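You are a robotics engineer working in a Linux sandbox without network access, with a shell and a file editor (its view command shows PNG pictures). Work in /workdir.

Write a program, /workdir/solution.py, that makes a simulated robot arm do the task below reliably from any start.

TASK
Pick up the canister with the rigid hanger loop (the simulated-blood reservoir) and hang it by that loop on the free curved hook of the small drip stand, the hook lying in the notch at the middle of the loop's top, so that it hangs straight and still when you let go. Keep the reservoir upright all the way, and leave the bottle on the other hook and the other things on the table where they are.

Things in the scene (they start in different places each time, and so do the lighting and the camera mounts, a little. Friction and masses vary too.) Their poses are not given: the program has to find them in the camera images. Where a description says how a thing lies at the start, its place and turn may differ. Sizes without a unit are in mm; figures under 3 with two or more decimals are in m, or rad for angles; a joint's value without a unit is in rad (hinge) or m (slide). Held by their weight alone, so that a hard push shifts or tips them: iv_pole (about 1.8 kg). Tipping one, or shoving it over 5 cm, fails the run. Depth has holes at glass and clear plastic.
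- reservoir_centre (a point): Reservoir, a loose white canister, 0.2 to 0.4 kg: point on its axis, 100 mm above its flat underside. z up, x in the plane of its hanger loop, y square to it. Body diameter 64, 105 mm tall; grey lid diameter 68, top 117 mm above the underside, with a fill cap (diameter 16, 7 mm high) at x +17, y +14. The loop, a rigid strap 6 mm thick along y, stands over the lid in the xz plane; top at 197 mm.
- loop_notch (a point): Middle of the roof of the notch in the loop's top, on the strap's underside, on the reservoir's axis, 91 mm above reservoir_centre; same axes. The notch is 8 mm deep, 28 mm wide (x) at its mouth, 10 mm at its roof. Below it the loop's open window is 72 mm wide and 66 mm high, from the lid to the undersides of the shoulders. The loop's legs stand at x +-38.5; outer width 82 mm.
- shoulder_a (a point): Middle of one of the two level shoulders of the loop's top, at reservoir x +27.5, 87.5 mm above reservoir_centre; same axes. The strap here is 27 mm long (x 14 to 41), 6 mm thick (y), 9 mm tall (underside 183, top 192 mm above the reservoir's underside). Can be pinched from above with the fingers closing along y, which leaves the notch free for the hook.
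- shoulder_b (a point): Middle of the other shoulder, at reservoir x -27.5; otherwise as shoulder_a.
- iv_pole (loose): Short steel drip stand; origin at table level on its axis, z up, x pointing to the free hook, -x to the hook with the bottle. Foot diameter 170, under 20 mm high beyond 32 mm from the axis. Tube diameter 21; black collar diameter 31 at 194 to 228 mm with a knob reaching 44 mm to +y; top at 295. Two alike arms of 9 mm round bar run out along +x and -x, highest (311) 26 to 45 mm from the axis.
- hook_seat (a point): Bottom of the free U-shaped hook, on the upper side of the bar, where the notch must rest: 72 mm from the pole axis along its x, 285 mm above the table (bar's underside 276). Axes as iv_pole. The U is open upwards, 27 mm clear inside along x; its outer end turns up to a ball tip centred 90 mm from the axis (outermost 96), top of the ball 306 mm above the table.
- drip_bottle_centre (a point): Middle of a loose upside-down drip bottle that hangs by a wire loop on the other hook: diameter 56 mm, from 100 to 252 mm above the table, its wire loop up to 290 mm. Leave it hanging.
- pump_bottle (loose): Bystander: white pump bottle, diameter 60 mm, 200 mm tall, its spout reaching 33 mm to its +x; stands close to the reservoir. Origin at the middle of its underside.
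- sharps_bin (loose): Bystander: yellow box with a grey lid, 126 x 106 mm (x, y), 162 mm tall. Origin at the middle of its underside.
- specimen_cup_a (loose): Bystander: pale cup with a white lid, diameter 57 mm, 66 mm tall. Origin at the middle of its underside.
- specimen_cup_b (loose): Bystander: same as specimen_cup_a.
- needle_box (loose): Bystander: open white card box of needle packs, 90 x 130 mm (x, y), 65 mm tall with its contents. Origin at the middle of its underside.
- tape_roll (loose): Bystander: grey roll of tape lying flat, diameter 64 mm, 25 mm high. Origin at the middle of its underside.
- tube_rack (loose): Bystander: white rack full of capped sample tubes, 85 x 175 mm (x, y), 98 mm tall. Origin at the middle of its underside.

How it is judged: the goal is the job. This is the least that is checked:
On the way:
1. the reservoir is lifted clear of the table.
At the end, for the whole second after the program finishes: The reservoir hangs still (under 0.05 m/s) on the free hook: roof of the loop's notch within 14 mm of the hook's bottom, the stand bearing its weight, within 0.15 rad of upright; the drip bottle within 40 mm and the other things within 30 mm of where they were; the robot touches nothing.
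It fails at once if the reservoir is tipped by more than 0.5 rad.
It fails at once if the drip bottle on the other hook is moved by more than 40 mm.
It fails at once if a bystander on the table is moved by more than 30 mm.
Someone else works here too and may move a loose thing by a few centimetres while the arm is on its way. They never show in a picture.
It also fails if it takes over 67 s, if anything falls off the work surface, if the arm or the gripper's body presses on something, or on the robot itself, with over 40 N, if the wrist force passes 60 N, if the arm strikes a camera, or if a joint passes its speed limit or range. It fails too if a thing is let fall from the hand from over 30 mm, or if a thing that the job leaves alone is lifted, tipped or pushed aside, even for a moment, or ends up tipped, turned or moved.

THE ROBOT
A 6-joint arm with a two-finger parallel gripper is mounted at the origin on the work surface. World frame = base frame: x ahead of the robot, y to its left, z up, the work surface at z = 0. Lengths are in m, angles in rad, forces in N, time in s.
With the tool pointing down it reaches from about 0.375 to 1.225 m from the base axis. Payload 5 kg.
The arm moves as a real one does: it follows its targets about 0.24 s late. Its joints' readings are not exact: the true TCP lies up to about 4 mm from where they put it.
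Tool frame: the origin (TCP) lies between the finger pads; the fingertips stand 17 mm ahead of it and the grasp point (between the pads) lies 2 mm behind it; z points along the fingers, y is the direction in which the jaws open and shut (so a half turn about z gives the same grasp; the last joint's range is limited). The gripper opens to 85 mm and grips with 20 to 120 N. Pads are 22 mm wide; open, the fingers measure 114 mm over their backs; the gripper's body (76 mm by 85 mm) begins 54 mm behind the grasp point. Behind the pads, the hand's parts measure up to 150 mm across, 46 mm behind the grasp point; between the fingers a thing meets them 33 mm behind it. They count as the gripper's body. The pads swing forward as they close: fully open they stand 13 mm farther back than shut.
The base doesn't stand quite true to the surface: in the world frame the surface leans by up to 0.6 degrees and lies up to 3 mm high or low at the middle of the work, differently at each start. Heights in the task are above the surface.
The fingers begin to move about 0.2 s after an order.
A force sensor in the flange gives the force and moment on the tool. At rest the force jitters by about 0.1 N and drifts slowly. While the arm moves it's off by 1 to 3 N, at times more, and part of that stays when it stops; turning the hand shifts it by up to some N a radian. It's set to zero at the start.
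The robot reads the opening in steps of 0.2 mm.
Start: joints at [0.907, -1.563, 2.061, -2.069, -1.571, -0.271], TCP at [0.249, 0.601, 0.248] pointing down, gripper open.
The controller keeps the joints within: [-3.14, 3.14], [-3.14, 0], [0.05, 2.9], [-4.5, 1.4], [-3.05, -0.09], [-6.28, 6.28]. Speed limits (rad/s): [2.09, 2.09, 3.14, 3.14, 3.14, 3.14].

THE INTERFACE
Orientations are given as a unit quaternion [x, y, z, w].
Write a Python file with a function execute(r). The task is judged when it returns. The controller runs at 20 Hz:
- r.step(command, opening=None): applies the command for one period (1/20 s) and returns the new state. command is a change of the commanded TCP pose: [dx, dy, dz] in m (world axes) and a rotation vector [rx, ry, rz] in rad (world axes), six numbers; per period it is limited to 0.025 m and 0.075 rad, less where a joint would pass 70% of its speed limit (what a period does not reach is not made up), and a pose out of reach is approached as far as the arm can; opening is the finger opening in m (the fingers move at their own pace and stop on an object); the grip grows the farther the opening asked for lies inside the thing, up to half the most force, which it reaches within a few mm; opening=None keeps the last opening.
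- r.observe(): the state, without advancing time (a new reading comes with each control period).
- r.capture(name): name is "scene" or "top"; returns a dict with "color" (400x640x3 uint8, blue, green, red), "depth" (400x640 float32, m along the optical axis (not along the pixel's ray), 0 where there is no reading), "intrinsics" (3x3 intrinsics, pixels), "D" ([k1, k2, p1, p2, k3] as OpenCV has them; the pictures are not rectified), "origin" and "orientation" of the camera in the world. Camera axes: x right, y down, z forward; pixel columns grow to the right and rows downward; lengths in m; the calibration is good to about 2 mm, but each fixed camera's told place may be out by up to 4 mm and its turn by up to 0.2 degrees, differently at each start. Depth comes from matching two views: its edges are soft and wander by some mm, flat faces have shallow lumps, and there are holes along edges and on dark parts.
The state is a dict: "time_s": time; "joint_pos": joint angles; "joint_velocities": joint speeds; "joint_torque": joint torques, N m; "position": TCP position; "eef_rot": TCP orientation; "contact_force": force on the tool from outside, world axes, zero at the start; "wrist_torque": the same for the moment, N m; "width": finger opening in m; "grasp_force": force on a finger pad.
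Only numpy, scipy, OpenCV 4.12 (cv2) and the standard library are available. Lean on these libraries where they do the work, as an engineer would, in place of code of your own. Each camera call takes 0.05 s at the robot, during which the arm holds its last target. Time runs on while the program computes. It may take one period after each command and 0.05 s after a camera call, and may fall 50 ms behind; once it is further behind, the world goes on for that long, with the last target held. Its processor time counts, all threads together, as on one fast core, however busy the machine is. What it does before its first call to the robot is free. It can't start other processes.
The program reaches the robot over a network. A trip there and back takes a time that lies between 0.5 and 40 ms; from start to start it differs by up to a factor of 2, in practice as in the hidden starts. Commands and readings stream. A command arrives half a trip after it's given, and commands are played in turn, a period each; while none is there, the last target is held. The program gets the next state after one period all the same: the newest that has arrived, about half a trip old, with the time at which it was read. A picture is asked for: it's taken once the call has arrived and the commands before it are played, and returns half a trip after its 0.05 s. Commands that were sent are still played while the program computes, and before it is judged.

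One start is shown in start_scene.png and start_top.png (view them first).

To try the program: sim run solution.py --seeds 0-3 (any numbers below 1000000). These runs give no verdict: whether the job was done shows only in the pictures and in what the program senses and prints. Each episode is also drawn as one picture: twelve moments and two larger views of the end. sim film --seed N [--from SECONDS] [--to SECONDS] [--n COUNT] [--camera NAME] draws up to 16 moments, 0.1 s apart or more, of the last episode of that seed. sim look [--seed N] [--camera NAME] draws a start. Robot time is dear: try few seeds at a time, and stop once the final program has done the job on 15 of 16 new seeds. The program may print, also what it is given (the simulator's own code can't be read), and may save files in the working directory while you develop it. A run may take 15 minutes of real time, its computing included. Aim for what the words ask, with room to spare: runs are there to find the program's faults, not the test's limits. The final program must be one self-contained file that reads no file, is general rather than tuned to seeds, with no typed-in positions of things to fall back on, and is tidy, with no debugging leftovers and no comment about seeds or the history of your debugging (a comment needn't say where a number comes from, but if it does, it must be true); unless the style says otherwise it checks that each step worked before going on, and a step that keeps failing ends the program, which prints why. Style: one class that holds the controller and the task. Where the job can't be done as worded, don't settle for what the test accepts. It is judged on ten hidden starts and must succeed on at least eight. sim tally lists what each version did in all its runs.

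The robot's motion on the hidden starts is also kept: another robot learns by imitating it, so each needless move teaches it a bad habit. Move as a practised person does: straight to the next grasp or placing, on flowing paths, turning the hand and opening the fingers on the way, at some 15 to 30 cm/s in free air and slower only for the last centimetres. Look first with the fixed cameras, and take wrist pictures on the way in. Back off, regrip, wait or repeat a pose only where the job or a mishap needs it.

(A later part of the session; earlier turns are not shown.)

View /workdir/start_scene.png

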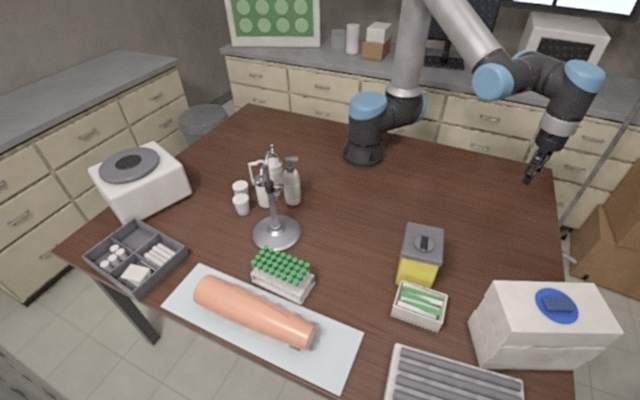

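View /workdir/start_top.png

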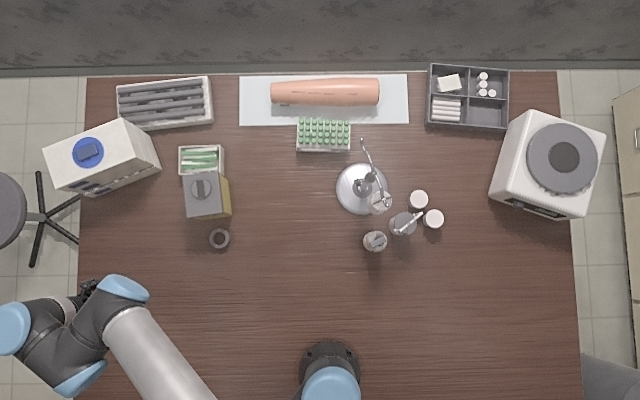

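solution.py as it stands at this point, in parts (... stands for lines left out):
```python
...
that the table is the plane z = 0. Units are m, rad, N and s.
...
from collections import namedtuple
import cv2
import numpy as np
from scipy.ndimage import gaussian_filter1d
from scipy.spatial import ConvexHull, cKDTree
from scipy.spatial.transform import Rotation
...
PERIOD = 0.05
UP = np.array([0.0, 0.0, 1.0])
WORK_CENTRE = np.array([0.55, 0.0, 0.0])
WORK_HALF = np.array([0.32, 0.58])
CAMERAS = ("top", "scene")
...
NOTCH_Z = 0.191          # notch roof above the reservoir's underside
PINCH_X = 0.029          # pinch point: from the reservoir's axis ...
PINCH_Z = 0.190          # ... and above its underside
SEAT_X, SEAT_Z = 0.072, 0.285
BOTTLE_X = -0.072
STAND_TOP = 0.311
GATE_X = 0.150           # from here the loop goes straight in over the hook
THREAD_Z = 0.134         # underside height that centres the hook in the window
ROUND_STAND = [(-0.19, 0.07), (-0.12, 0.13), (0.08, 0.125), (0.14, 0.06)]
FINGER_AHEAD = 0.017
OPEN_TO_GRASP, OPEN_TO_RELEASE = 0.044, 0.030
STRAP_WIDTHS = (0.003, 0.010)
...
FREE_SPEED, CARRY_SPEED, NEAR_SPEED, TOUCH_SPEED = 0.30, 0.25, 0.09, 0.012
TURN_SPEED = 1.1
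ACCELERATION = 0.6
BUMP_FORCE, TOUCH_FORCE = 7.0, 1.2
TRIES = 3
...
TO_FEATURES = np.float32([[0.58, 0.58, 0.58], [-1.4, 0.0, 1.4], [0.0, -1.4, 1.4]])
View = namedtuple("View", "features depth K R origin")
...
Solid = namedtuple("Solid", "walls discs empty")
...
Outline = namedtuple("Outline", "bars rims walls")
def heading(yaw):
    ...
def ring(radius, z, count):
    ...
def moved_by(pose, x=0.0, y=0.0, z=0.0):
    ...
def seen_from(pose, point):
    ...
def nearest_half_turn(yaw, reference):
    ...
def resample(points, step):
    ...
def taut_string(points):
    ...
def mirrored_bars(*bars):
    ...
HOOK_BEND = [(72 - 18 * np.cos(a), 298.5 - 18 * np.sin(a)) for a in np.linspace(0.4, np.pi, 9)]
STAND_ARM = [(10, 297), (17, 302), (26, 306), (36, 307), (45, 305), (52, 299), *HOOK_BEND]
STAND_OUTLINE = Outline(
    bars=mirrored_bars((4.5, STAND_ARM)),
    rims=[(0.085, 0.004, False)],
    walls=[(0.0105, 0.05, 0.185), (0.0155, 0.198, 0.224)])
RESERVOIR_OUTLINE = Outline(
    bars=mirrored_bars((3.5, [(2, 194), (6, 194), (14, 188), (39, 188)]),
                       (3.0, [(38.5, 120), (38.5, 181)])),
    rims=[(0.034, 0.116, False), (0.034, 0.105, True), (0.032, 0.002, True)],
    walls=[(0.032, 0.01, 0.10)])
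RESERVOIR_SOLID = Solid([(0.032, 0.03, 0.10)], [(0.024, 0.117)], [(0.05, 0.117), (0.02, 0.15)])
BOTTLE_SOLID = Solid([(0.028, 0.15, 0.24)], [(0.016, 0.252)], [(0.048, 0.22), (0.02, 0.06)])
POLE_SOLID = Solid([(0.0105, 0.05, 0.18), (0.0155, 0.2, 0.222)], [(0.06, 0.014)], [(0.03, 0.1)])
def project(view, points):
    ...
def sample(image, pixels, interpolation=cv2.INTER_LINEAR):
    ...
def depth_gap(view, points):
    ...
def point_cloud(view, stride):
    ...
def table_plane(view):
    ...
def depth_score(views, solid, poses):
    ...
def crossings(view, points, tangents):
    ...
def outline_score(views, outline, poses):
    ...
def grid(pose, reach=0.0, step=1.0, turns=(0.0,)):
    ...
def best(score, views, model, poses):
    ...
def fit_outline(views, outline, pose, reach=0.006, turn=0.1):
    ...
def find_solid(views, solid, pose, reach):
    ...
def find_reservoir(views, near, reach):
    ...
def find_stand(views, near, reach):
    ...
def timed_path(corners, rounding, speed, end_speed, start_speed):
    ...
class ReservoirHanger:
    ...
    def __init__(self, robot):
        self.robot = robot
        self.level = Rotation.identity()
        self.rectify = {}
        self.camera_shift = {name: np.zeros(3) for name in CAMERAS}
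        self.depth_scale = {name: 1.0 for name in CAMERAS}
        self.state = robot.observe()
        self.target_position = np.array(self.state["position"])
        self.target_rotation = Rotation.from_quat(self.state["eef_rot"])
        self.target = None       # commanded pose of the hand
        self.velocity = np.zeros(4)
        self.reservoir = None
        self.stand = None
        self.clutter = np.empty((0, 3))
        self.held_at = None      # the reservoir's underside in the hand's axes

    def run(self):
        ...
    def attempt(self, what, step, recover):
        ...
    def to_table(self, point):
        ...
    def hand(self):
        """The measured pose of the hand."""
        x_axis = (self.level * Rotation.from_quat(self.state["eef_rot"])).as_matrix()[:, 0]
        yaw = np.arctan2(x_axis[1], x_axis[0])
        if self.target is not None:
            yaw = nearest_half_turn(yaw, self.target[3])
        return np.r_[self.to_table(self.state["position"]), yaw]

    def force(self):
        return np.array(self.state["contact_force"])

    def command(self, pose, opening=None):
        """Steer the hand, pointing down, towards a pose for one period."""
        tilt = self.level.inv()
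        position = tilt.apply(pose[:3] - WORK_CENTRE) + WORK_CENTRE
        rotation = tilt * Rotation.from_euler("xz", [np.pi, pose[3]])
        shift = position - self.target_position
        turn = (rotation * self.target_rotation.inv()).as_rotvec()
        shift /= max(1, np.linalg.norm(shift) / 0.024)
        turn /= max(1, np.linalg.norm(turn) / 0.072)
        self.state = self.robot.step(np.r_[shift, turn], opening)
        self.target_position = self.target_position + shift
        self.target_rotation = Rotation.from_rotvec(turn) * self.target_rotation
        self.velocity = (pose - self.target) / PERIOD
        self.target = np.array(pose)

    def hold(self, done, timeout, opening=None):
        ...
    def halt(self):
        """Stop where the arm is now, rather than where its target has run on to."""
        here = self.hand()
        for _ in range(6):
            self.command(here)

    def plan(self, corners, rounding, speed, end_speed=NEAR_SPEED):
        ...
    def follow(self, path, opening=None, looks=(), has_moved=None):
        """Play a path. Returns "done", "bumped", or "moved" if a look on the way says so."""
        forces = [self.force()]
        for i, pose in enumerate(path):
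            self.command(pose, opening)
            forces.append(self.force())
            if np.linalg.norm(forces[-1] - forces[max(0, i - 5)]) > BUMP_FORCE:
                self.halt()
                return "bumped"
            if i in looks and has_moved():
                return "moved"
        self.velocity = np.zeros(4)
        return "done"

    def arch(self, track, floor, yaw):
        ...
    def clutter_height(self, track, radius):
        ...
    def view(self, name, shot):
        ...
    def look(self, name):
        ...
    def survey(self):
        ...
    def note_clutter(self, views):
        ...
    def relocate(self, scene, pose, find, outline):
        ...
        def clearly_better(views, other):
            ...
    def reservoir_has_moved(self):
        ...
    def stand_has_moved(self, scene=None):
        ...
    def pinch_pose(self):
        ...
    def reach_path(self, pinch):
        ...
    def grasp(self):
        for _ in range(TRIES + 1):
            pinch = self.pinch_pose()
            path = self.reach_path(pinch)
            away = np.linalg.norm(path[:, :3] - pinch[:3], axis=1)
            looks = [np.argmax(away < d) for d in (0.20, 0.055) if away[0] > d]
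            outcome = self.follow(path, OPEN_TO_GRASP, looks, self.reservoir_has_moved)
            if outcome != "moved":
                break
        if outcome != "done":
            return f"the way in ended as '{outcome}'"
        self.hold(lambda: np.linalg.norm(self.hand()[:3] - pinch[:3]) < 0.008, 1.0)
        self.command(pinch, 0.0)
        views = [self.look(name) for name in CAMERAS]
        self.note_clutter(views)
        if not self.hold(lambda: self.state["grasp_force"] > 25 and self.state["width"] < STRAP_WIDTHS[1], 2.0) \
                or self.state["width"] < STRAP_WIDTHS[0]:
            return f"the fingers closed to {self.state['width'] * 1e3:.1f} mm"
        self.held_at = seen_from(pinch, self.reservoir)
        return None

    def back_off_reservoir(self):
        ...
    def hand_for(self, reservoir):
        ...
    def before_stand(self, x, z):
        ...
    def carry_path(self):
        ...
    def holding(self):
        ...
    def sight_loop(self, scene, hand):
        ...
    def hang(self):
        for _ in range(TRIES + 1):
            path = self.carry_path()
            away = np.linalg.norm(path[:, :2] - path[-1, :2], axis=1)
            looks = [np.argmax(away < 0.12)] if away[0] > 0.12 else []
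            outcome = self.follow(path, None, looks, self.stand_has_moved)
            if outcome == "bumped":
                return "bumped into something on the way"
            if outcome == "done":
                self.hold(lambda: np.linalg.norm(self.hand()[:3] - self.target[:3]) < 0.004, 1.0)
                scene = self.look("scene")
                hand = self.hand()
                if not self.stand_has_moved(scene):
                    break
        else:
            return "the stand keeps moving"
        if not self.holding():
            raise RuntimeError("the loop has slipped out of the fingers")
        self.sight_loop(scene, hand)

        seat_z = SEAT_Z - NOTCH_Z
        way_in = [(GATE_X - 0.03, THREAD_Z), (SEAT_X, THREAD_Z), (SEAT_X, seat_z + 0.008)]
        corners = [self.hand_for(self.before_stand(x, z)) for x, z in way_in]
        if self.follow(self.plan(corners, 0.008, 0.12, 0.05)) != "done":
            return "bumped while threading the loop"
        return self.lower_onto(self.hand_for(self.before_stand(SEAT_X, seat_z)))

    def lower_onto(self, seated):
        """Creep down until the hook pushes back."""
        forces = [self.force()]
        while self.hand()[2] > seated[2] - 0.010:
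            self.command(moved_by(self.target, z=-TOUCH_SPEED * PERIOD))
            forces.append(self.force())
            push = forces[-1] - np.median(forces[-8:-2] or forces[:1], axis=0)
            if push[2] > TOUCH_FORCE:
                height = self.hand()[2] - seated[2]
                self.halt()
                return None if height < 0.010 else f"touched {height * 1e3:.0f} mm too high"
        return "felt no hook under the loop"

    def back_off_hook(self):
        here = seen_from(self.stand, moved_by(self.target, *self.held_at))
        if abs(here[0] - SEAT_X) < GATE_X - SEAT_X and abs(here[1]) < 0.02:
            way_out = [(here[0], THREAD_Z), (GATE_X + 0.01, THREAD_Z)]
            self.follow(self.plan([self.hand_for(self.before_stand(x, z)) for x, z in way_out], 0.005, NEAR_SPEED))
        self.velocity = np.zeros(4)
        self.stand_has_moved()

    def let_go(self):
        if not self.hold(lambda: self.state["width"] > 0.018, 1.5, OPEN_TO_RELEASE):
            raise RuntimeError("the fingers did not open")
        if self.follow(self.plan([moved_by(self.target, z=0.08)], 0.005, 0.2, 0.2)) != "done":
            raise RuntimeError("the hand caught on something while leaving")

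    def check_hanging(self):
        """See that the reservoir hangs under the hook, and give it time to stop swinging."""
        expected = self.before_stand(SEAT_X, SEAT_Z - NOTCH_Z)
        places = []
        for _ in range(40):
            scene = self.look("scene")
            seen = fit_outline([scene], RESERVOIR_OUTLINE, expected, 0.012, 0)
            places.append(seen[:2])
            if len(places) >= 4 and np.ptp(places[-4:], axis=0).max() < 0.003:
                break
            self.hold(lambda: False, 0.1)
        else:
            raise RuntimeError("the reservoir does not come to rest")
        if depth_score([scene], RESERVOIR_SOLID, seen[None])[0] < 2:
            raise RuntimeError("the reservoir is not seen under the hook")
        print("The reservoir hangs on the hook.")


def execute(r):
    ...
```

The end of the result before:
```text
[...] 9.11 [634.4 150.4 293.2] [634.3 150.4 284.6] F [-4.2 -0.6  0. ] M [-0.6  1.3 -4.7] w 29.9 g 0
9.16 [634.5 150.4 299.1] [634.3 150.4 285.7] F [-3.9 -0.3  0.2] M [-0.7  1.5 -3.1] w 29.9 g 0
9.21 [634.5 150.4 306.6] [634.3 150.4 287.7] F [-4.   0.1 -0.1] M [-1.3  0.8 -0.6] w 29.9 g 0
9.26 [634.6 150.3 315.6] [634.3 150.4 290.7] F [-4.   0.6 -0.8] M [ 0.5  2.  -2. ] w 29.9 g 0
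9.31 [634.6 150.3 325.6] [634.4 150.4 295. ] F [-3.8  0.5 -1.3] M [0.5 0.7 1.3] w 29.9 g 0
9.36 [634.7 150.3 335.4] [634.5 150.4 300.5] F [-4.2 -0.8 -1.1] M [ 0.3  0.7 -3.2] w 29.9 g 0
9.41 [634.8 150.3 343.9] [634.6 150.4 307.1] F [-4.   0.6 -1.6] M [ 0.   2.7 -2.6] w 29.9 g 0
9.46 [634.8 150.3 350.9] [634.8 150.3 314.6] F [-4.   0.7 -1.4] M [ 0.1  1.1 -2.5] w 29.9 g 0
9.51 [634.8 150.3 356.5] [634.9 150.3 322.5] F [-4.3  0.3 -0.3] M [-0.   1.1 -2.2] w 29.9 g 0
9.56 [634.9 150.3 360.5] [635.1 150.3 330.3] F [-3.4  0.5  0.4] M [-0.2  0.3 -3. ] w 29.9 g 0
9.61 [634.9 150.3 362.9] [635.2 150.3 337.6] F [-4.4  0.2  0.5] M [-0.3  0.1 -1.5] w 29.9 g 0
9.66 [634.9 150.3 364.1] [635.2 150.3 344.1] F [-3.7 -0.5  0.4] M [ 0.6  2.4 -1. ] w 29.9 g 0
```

```bash
cd /workdir; cat > an.py <<'E'
import pickle,sys,numpy as np,cv2,solution as S
np.set_printoptions(precision=1,suppress=True,linewidth=160)
U=np.array([1e3,1e3,1e3,57.3])
class F:
    def __init__(s,d): s.d=d;s.i=0
    def observe(s): return s.d['log'][0][2]
    def capture(s,n): s.i+=1; return s.d['shots'][s.i-1][1]
def load(k):
    d=pickle.load(open(f'data/r_{k}.pkl','rb'));h=S.ReservoirHanger(F(d));h.survey();return d,h
def draw(v,shot,items,centre,Z=4,H=55):
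    c=S.project(v,centre[None])[0][0].astype(int)-H
    im=cv2.warpAffine(cv2.remap(shot['color'],*cv2.initUndistortRectifyMap(v.K,shot['D'],None,v.K,(640,400),cv2.CV_32FC1),cv2.INTER_CUBIC),np.float32([[Z,0,-c[0]*Z],[0,Z,-c[1]*Z]]),(2*H*Z,2*H*Z),flags=cv2.INTER_CUBIC)
    for o,p,col in items:
        pts=[S.Rotation.from_rotvec(p[3]*S.UP).apply(o.bars[0])]+[S.ring(r,z,30) for r,z,_ in o.rims]
        for u in S.project(v,np.vstack(pts)+p[:3])[0]: cv2.circle(im,tuple(np.round((u-c)*Z).astype(int)),0,col,-1)
    return im
if __name__=='__main__':
  rows=[]
  for k in sys.argv[1:]:
    d,h=load(k)
    e=[e for e in d['ev'] if e[0]=='sight_loop'][-1]
    i=max(j for j in range(e[2]) if d['shots'][j][0]=='scene')
    sh=d['shots'][i][1];v=h.view('scene',sh);st=e[4]['stand'];res=S.moved_by(e[4]['hand'],*e[4]['held'])
    c=S.moved_by(st,.08,0,.2)[:3]
    row=[draw(v,sh,[],c),draw(v,sh,[(S.STAND_OUTLINE,st,(0,255,0)),(S.RESERVOIR_OUTLINE,res,(0,0,255))],c)]
    h.stand=st;h.target=res;ex=h.before_stand(.072,.094)
    lg=[e for e in d['ev'] if e[0]=='let_go'][-1]
    out=[]
    for n,sh,_,s in d['shots'][lg[2]:]:
        v=h.view('scene',sh);p=S.fit_outline([v],S.RESERVOIR_OUTLINE,ex,.012,.2);out.append(np.r_[S.seen_from(st,p)[:2]*1e3-[72,0],(p-ex)[3]*57.3,S.depth_score([v],S.RESERVOIR_SOLID,p[None])])
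    print(k,np.array(out).tolist().__len__(),*out[:3],out[-1],'stand',(S.fit_outline([v],S.STAND_OUTLINE,st)-st)*U)
    row+=[draw(v,sh,[],c),draw(v,sh,[(S.STAND_OUTLINE,st,(0,255,0)),(S.RESERVOIR_OUTLINE,ex,(0,0,255))],c)]
    rows.append(np.hstack(row))
  cv2.imwrite('pics/an.png',np.vstack(rows))
E
python3 an.py 1.16972 1.17828 1.18802
```

View /workdir/pics/an.png

```text
1.16972 4 [-0.3  2.5  0.  20.5] [ 0.   2.8  0.  20.2] [ 0.   2.8  0.  20.6] [-0.4  0.4  1.  20.8] stand [-0.5  0.   0.  -1. ]
1.17828 4 [ 1.5 -0.5 -1.9 21.9] [ 1.5 -0.5 -1.9 21.8] [ 1.5 -0.5 -1.9 21.8] [ 1.   0.  -1.9 22.8] stand [0.  0.5 0.  0. ]
1.18802 4 [ 2.2  0.4  9.5 20.3] [ 1.7  0.5  9.5 18.8] [ 1.7  0.5  8.6 19.9] [ 1.6  0.   8.6 22.2] stand [ 0.   0.   0.  -1.9]
```

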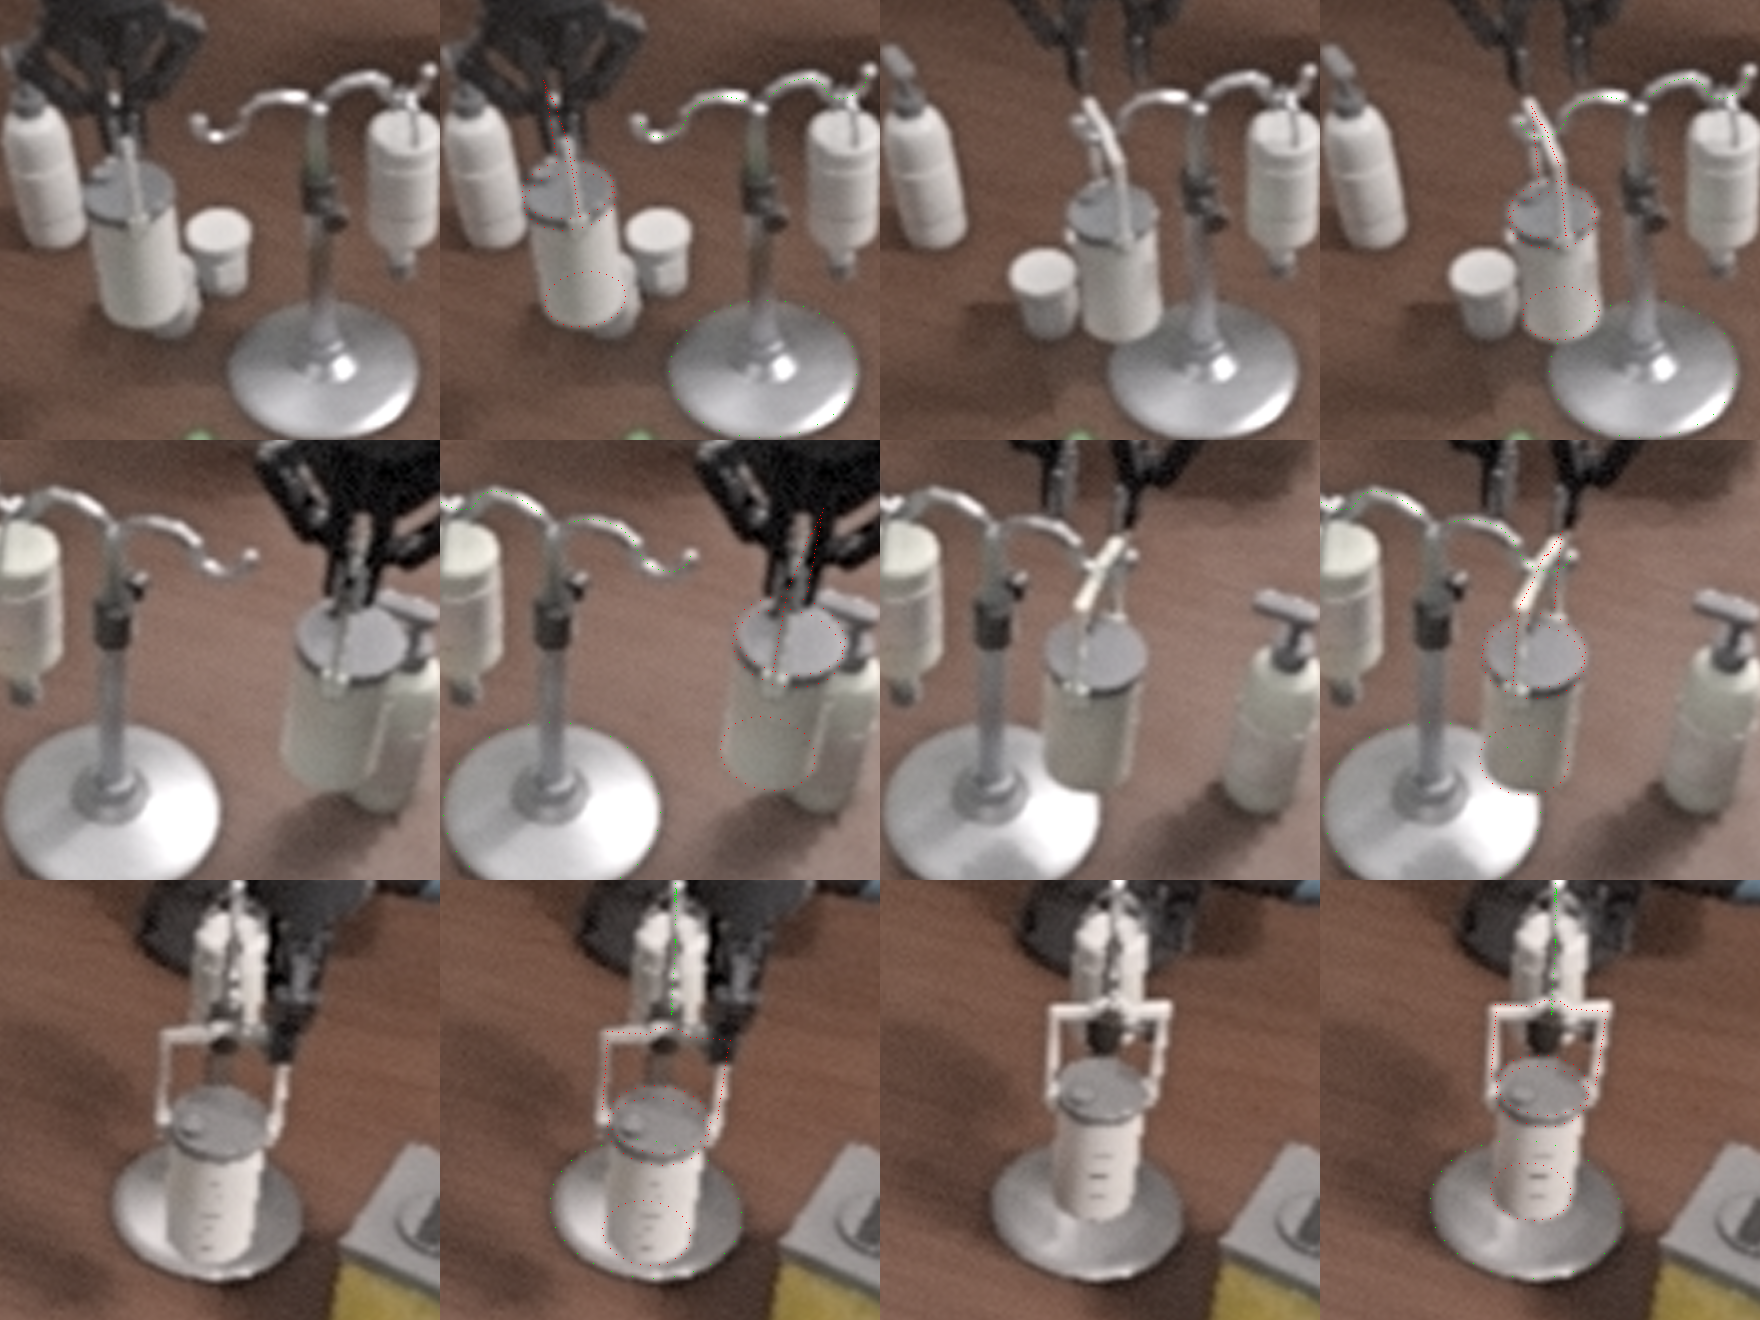

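```bash
cd /workdir; python3 - <<'E'
s=open('solution.py').read()
def rep(a,b):
    global s
    assert s.count(a)==1,a
    s=s.replace(a,b)
rep("        self.velocity = np.zeros(4)\n        self.reservoir = None","        self.velocity = np.zeros(4)\n        self.forces = []         # wrist force at each period since the load last changed\n        self.reservoir = None")
rep('''    def force(self):
        return np.array(self.state["contact_force"])
''','''    def push(self):
        """How the wrist force has just changed; its slow drift drops out."""
        if len(self.forces) < 8:
            return np.zeros(3)
        return self.forces[-1] - np.median(self.forces[-8:-3], axis=0)
''')
rep('''        self.target_position = self.target_position + shift
''','''        self.forces.append(np.array(self.state["contact_force"]))
        self.target_position = self.target_position + shift
''')
rep('''        for _ in range(6):
            self.command(here)
''','''        for _ in range(3):
            self.command(here)
''')
rep('''        forces = [self.force()]
        for i, pose in enumerate(path):
            self.command(pose, opening)
            forces.append(self.force())
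            if np.linalg.norm(forces[-1] - forces[max(0, i - 5)]) > BUMP_FORCE:
''','''        for i, pose in enumerate(path):
            self.command(pose, opening)
            if np.linalg.norm(self.push()) > BUMP_FORCE:
''')
rep('''        self.hold(lambda: np.linalg.norm(self.hand()[:3] - pinch[:3]) < 0.008, 1.0)
''','')
rep('''        self.held_at = seen_from(pinch, self.reservoir)
''','''        self.held_at = seen_from(pinch, self.reservoir)
        self.forces.clear()
''')
a=s.index('    def lower_onto');b=s.index('    def back_off_hook')
s=s[:a]+'''    def lower_onto(self, seated):
        """Creep down until the hook bears the loop, sliding off any flank that it meets first."""
        slides = 0
        while self.hand()[2] > seated[2] - 0.010:
            self.command(moved_by(self.target, z=-TOUCH_SPEED * PERIOD))
            if self.push()[2] < TOUCH_FORCE:
                continue
            unloaded = np.median(self.forces[-8:-3], axis=0)
            height = self.hand()[2] - seated[2]
            self.halt()
            push = np.mean(self.forces[-3:], axis=0) - unloaded
            if push[2] < TOUCH_FORCE:
                continue
            sideways = np.linalg.norm(push[:2])
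            if height < 0.003 or (height < 0.007 and sideways < 0.4 * push[2]):
                return None
            if sideways < 0.4 * push[2] or slides == TRIES:
                return f"the loop stopped {height * 1e3:.0f} mm above its seat"
            slides += 1
            aside = self.target + np.r_[push[:2] / sideways * min(height, 0.005), 0, 0]
            self.follow(np.linspace(self.target, aside, 8))
        return "felt no hook under the loop"

'''+s[b:]
rep("seat_z + 0.008","seat_z + 0.007")
rep("self.target[:3]) < 0.004","self.target[:3]) < 0.006")
rep("max() < 0.003","max() < 0.004")
open('solution.py','w').write(s)
d=open('mkdev.py').read().replace("h.force()","h.state['contact_force']")
open('mkdev.py','w').write(d)
E
cat > cl.py <<'E'
import pickle,sys,numpy as np,cv2
ims=[]
for k in sys.argv[1:]:
    d=pickle.load(open(f'data/r_{k}.pkl','rb'));c=d['clutter'];c=c[np.argsort(c[:,2])]
    f=lambda p:(int((.65-p[1])*500),int((.95-p[0])*500))
    im=np.zeros((400,650,3),np.uint8);col=lambda z:cv2.applyColorMap(np.uint8([[np.clip(z/.25*255,0,255)]]),cv2.COLORMAP_TURBO)[0,0].tolist()
    for p in c: cv2.circle(im,f(p),1,col(p[2]),-1)
    for _,_,s in d['log']: cv2.circle(im,f(s['position']),2,col(s['position'][2]-.19),-1)
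    e=d['ev'][-1][4]
    cv2.circle(im,f(e['res']),17,(255,255,255));st=e['stand'];u=np.array([np.cos(st[3]),np.sin(st[3])])*.096
    cv2.line(im,f(st[:2]-u),f(st[:2]+u),(255,255,255),2);cv2.circle(im,f(st[:2]-.75*u),14,(255,255,255));cv2.putText(im,k,(5,390),0,.5,(255,255,255))
    ims.append(im)
while len(ims)%3: ims.append(ims[0]*0)
cv2.imwrite('pics/cl.png',np.vstack([np.hstack(ims[i:i+3]) for i in range(0,len(ims),3)]))
E
python3 mkdev.py; sim run dev.py --seeds 3-8 | tee run.txt; python3 cl.py $(grep saved run.txt | awk '{print $2}');python3 an.py $(grep saved run.txt | awk '{print $2}')
```

View /workdir/pics/cl.png

```text
seed 3: ran (10.32 s, 0.09 s of it while the program computed)
  peaks (forces smoothed over 0.04 s; joint_speed as a share of its limit): {'wrist_N': 6.87, 'joint_speed': 0.46}
  printed:
    0.00-0.19 survey None (array([394.5, 372.5,   0. , -63.7]), array([439.8,  36.2,   0. ,  60.2]), array([-1.5, -4. , -0. ]))
    0.79-0.85 reservoir_has_moved False [0. 0. 0. 0.]
    1.65-1.70 reservoir_has_moved False [0. 0. 0. 0.]
    0.00-2.75 grasp None (0.004248, 61.82135905328323, array([-3. , -1.8,  6. ]))
    4.15-4.21 stand_has_moved False [0. 0. 0. 0.]
    5.06-5.11 stand_has_moved False [0. 0. 0. 0.]
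    5.06-5.11 sight_loop None (array([ 0., -1.,  0.,  0.]), array([-1.6, -3.2,  0. ]), array([-0.7, -0.5, -4.2]))
    6.56-7.46 lower_onto None (array([0.1, 0.1, 0. , 0. ]), array([-2. ,  1.6,  2.7]))
    7.46-8.51 let_go None [-1.  -0.5 -0.4]
    The reservoir hangs on the hook.
    8.51-9.02 check_hanging None 
    saved 1.17964
seed 4: ran (12.03 s, 0.16 s of it while the program computed)
  peaks (forces smoothed over 0.04 s; joint_speed as a share of its limit): {'wrist_N': 4.53, 'joint_speed': 0.26}
  printed:
    0.00-0.27 survey None (array([521. , 271. ,   0. , -92.6]), array([520.8, -37.6,   0. , -50.5]), array([ 5. ,  3.5, -0. ]))
    1.27-1.32 reservoir_has_moved False [0. 0. 0. 0.]
    2.07-2.12 reservoir_has_moved False [0. 0. 0. 0.]
    0.00-3.23 grasp None (0.004425, 63.884448409080505, array([-0.7,  0.1,  7.6]))
    5.67-5.72 stand_has_moved False [0. 0. 0. 0.]
    6.88-6.92 stand_has_moved False [0. 0. 0. 0.]
    6.88-6.92 sight_loop None (array([-0.5,  0.5,  0. ,  0. ]), array([-3.4,  2.2,  0. ]), array([ 0.3,  1.2, -4.3]))
    8.32-9.18 lower_onto None (array([0.2, 0. , 0.7, 0. ]), array([3.1, 2.6, 2.1]))
    9.18-10.22 let_go None [0.3 2.2 0.5]
    The reservoir hangs on the hook.
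    10.22-10.73 check_hanging None 
    saved 1.19085
seed 5: ran (12.69 s, 0.17 s of it while the program computed)
  peaks (forces smoothed over 0.04 s; joint_speed as a share of its limit): {'wrist_N': 4.1, 'joint_speed': 0.46}
  printed:
    0.00-0.27 survey None (array([ 594.5, -230. ,    0. ,  -13.6]), array([463.8, 141.2,   0. ,   1.2]), array([ 2.,  2., -0.]))
    3.12-3.17 reservoir_has_moved False [0. 0. 0. 0.]
    3.92-3.98 reservoir_has_moved False [0. 0. 0. 0.]
    0.00-5.03 grasp None (0.004248, 63.03095379200386, array([ 2.6, -0.5,  2.3]))
    6.62-6.67 stand_has_moved False [0. 0. 0. 0.]
    7.53-7.58 stand_has_moved False [0. 0. 0. 0.]
    7.53-7.58 sight_loop None (array([1.5, 0. , 0. , 0. ]), array([-5. ,  0.6,  0. ]), array([ 2. , -3.7, -2.8]))
    8.98-9.83 lower_onto None (array([0.1, 0. , 0.5, 0. ]), array([ 1.9, -3.7,  3.6]))
    9.83-10.88 let_go None [ 1.9 -4.5  0.5]
    The reservoir hangs on the hook.
    10.88-11.39 check_hanging None 
    saved 1.17510
seed 6: ran (12.09 s, 0.12 s of it while the program computed)
  peaks (forces smoothed over 0.04 s; joint_speed as a share of its limit): {'wrist_N': 5.57, 'joint_speed': 0.33}
  printed:
    0.00-0.23 survey None (array([ 533., -233.,    0.,   70.]), array([458.9,  51.4,   0. , -15. ]), array([ 0.5,  1.5, -0. ]))
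    2.98-3.02 reservoir_has_moved False [0. 0. 0. 0.]
    3.67-3.73 reservoir_has_moved False [0. 0. 0. 0.]
    0.00-4.83 grasp None (0.004425, 61.29152965000685, array([-1.2,  1.2,  4. ]))
    6.03-6.08 stand_has_moved False [0. 0. 0. 0.]
    6.98-7.03 stand_has_moved False [0. 0. 0. 0.]
    6.98-7.03 sight_loop None (array([-1.,  0.,  0.,  0.]), array([ 3.2, -0.2,  0. ]), array([-0.5,  0.2, -3.7]))
    8.48-9.23 lower_onto None (array([0.2, 0. , 1.8, 0. ]), array([1.4, 0.7, 1.4]))
    9.23-10.28 let_go None [-0.9  0.   0.7]
    The reservoir hangs on the hook.
    10.28-10.79 check_hanging None 
    saved 1.17683
seed 7: ran (11.52 s, 0.1 s of it while the program computed)
  peaks (forces smoothed over 0.04 s; joint_speed as a share of its limit): {'wrist_N': 4.79, 'joint_speed': 0.44}
  printed:
    0.00-0.21 survey None (array([562.5, 368. ,   0. , -50.7]), array([492.5,  55.6,   0. , -62.2]), array([ 1.5,  0.5, -0. ]))
    1.21-1.26 reservoir_has_moved False [0. 0. 0. 0.]
    2.06-2.11 reservoir_has_moved False [0. 0. 0. 0.]
    0.00-3.17 grasp None (0.004425, 61.42059853300452, array([-0.6,  1.3,  2.4]))
    5.37-5.42 stand_has_moved False [0. 0. 0. 0.]
    6.37-6.42 stand_has_moved False [0. 0. 0. 0.]
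    6.37-6.42 sight_loop None (array([0., 0., 0., 0.]), array([-5.9, -3.7,  0. ]), array([-3.8, -0.2, -3.6]))
    7.82-8.67 lower_onto None (array([ 0.1, -0. ,  0.6, -0. ]), array([-3.9, -1.3,  3.4]))
    8.67-9.72 let_go None [-3.7 -0.8 -0. ]
    The reservoir hangs on the hook.
    9.72-10.22 check_hanging None 
    saved 1.16048
seed 8: ran (11.76 s, 0.14 s of it while the program computed)
  peaks (forces smoothed over 0.04 s; joint_speed as a share of its limit): {'wrist_N': 4.74, 'joint_speed': 0.49}
  printed:
    0.00-0.24 survey None (array([395.5, 250. ,   0. , -46.8]), array([591.3, -83.9,   0. ,  30.6]), array([-3.5, -3.5, -0. ]))
    1.24-1.30 reservoir_has_moved False [0. 0. 0. 0.]
    2.05-2.10 reservoir_has_moved False [0. 0. 0. 0.]
    0.00-3.20 grasp None (0.004425, 62.84370965848211, array([4. , 1.2, 4.8]))
    5.50-5.55 stand_has_moved False [0. 0. 0. 0.]
    6.45-6.50 stand_has_moved False [0. 0. 0. 0.]
    6.45-6.50 sight_loop None (array([-0.5,  0. ,  0. ,  0. ]), array([0.3, 0.4, 0. ]), array([ 4.4, -0. , -3.5]))
    7.90-8.90 lower_onto None (array([-0. , -0. , -1.3,  0. ]), array([1.9, 1. , 3.8]))
    8.90-9.95 let_go None [4.3 0.2 1. ]
    The reservoir hangs on the hook.
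    9.95-10.46 check_hanging None 
    saved 1.20457
seed 3 drawn, picture: /workdir/pics/film_15_3.png
seed 4 drawn, picture: /workdir/pics/film_15_4.png
seed 5 drawn, picture: /workdir/pics/film_15_5.png
seed 6 drawn, picture: /workdir/pics/film_15_6.png
seed 7 drawn, picture: /workdir/pics/film_15_7.png
seed 8 drawn, picture: /workdir/pics/film_15_8.png
6 run
1.17964 4 [-0.7  1.3 -1.9 19.5] [-0.1  1.1 -2.9 17.5] [-0.1  1.1 -1.9 19.1] [-0.6  2.  -1.9 20.3] stand [0.  1.  0.  0.5]
1.19085 4 [-0.4  0.3  0.  18.5] [-0.2  2.1  0.  16.4] [-0.5  1.7  0.  17.4] [-0.3 -0.4  0.  19.1] stand [1. 0. 0. 0.]
1.17510 4 [-2.  -1.   1.  23.1] [-2.   0.   1.  23.2] [-2.   0.5  1.9 23.4] [-2.   0.5  1.9 23.9] stand [-3.   1.   0.   0.5]
1.17683 4 [-1.8  1.1  7.6 19.5] [ 1.   3.9  5.7 21.5] [ 0.2  5.2  6.7 23.9] [-1.2  0.7 11.5 20.7] stand [ 0.   0.   0.  -0.5]
1.16048 4 [-0.2 -0.4  0.  19.5] [-0.4  1.4 -1.  19.1] [-0.2  0.7  0.  20.3] [-0.2 -0.4 -1.  20.7] stand [ 0.  -0.5  0.   0. ]
1.20457 4 [-1.2 -1.   1.  17.8] [-0.3 -1.5  0.  21.3] [-0.5 -0.9  1.  21. ] [-0.4  0.3  1.  19.9] stand [ 0.  -0.5  0.  -0.5]
```

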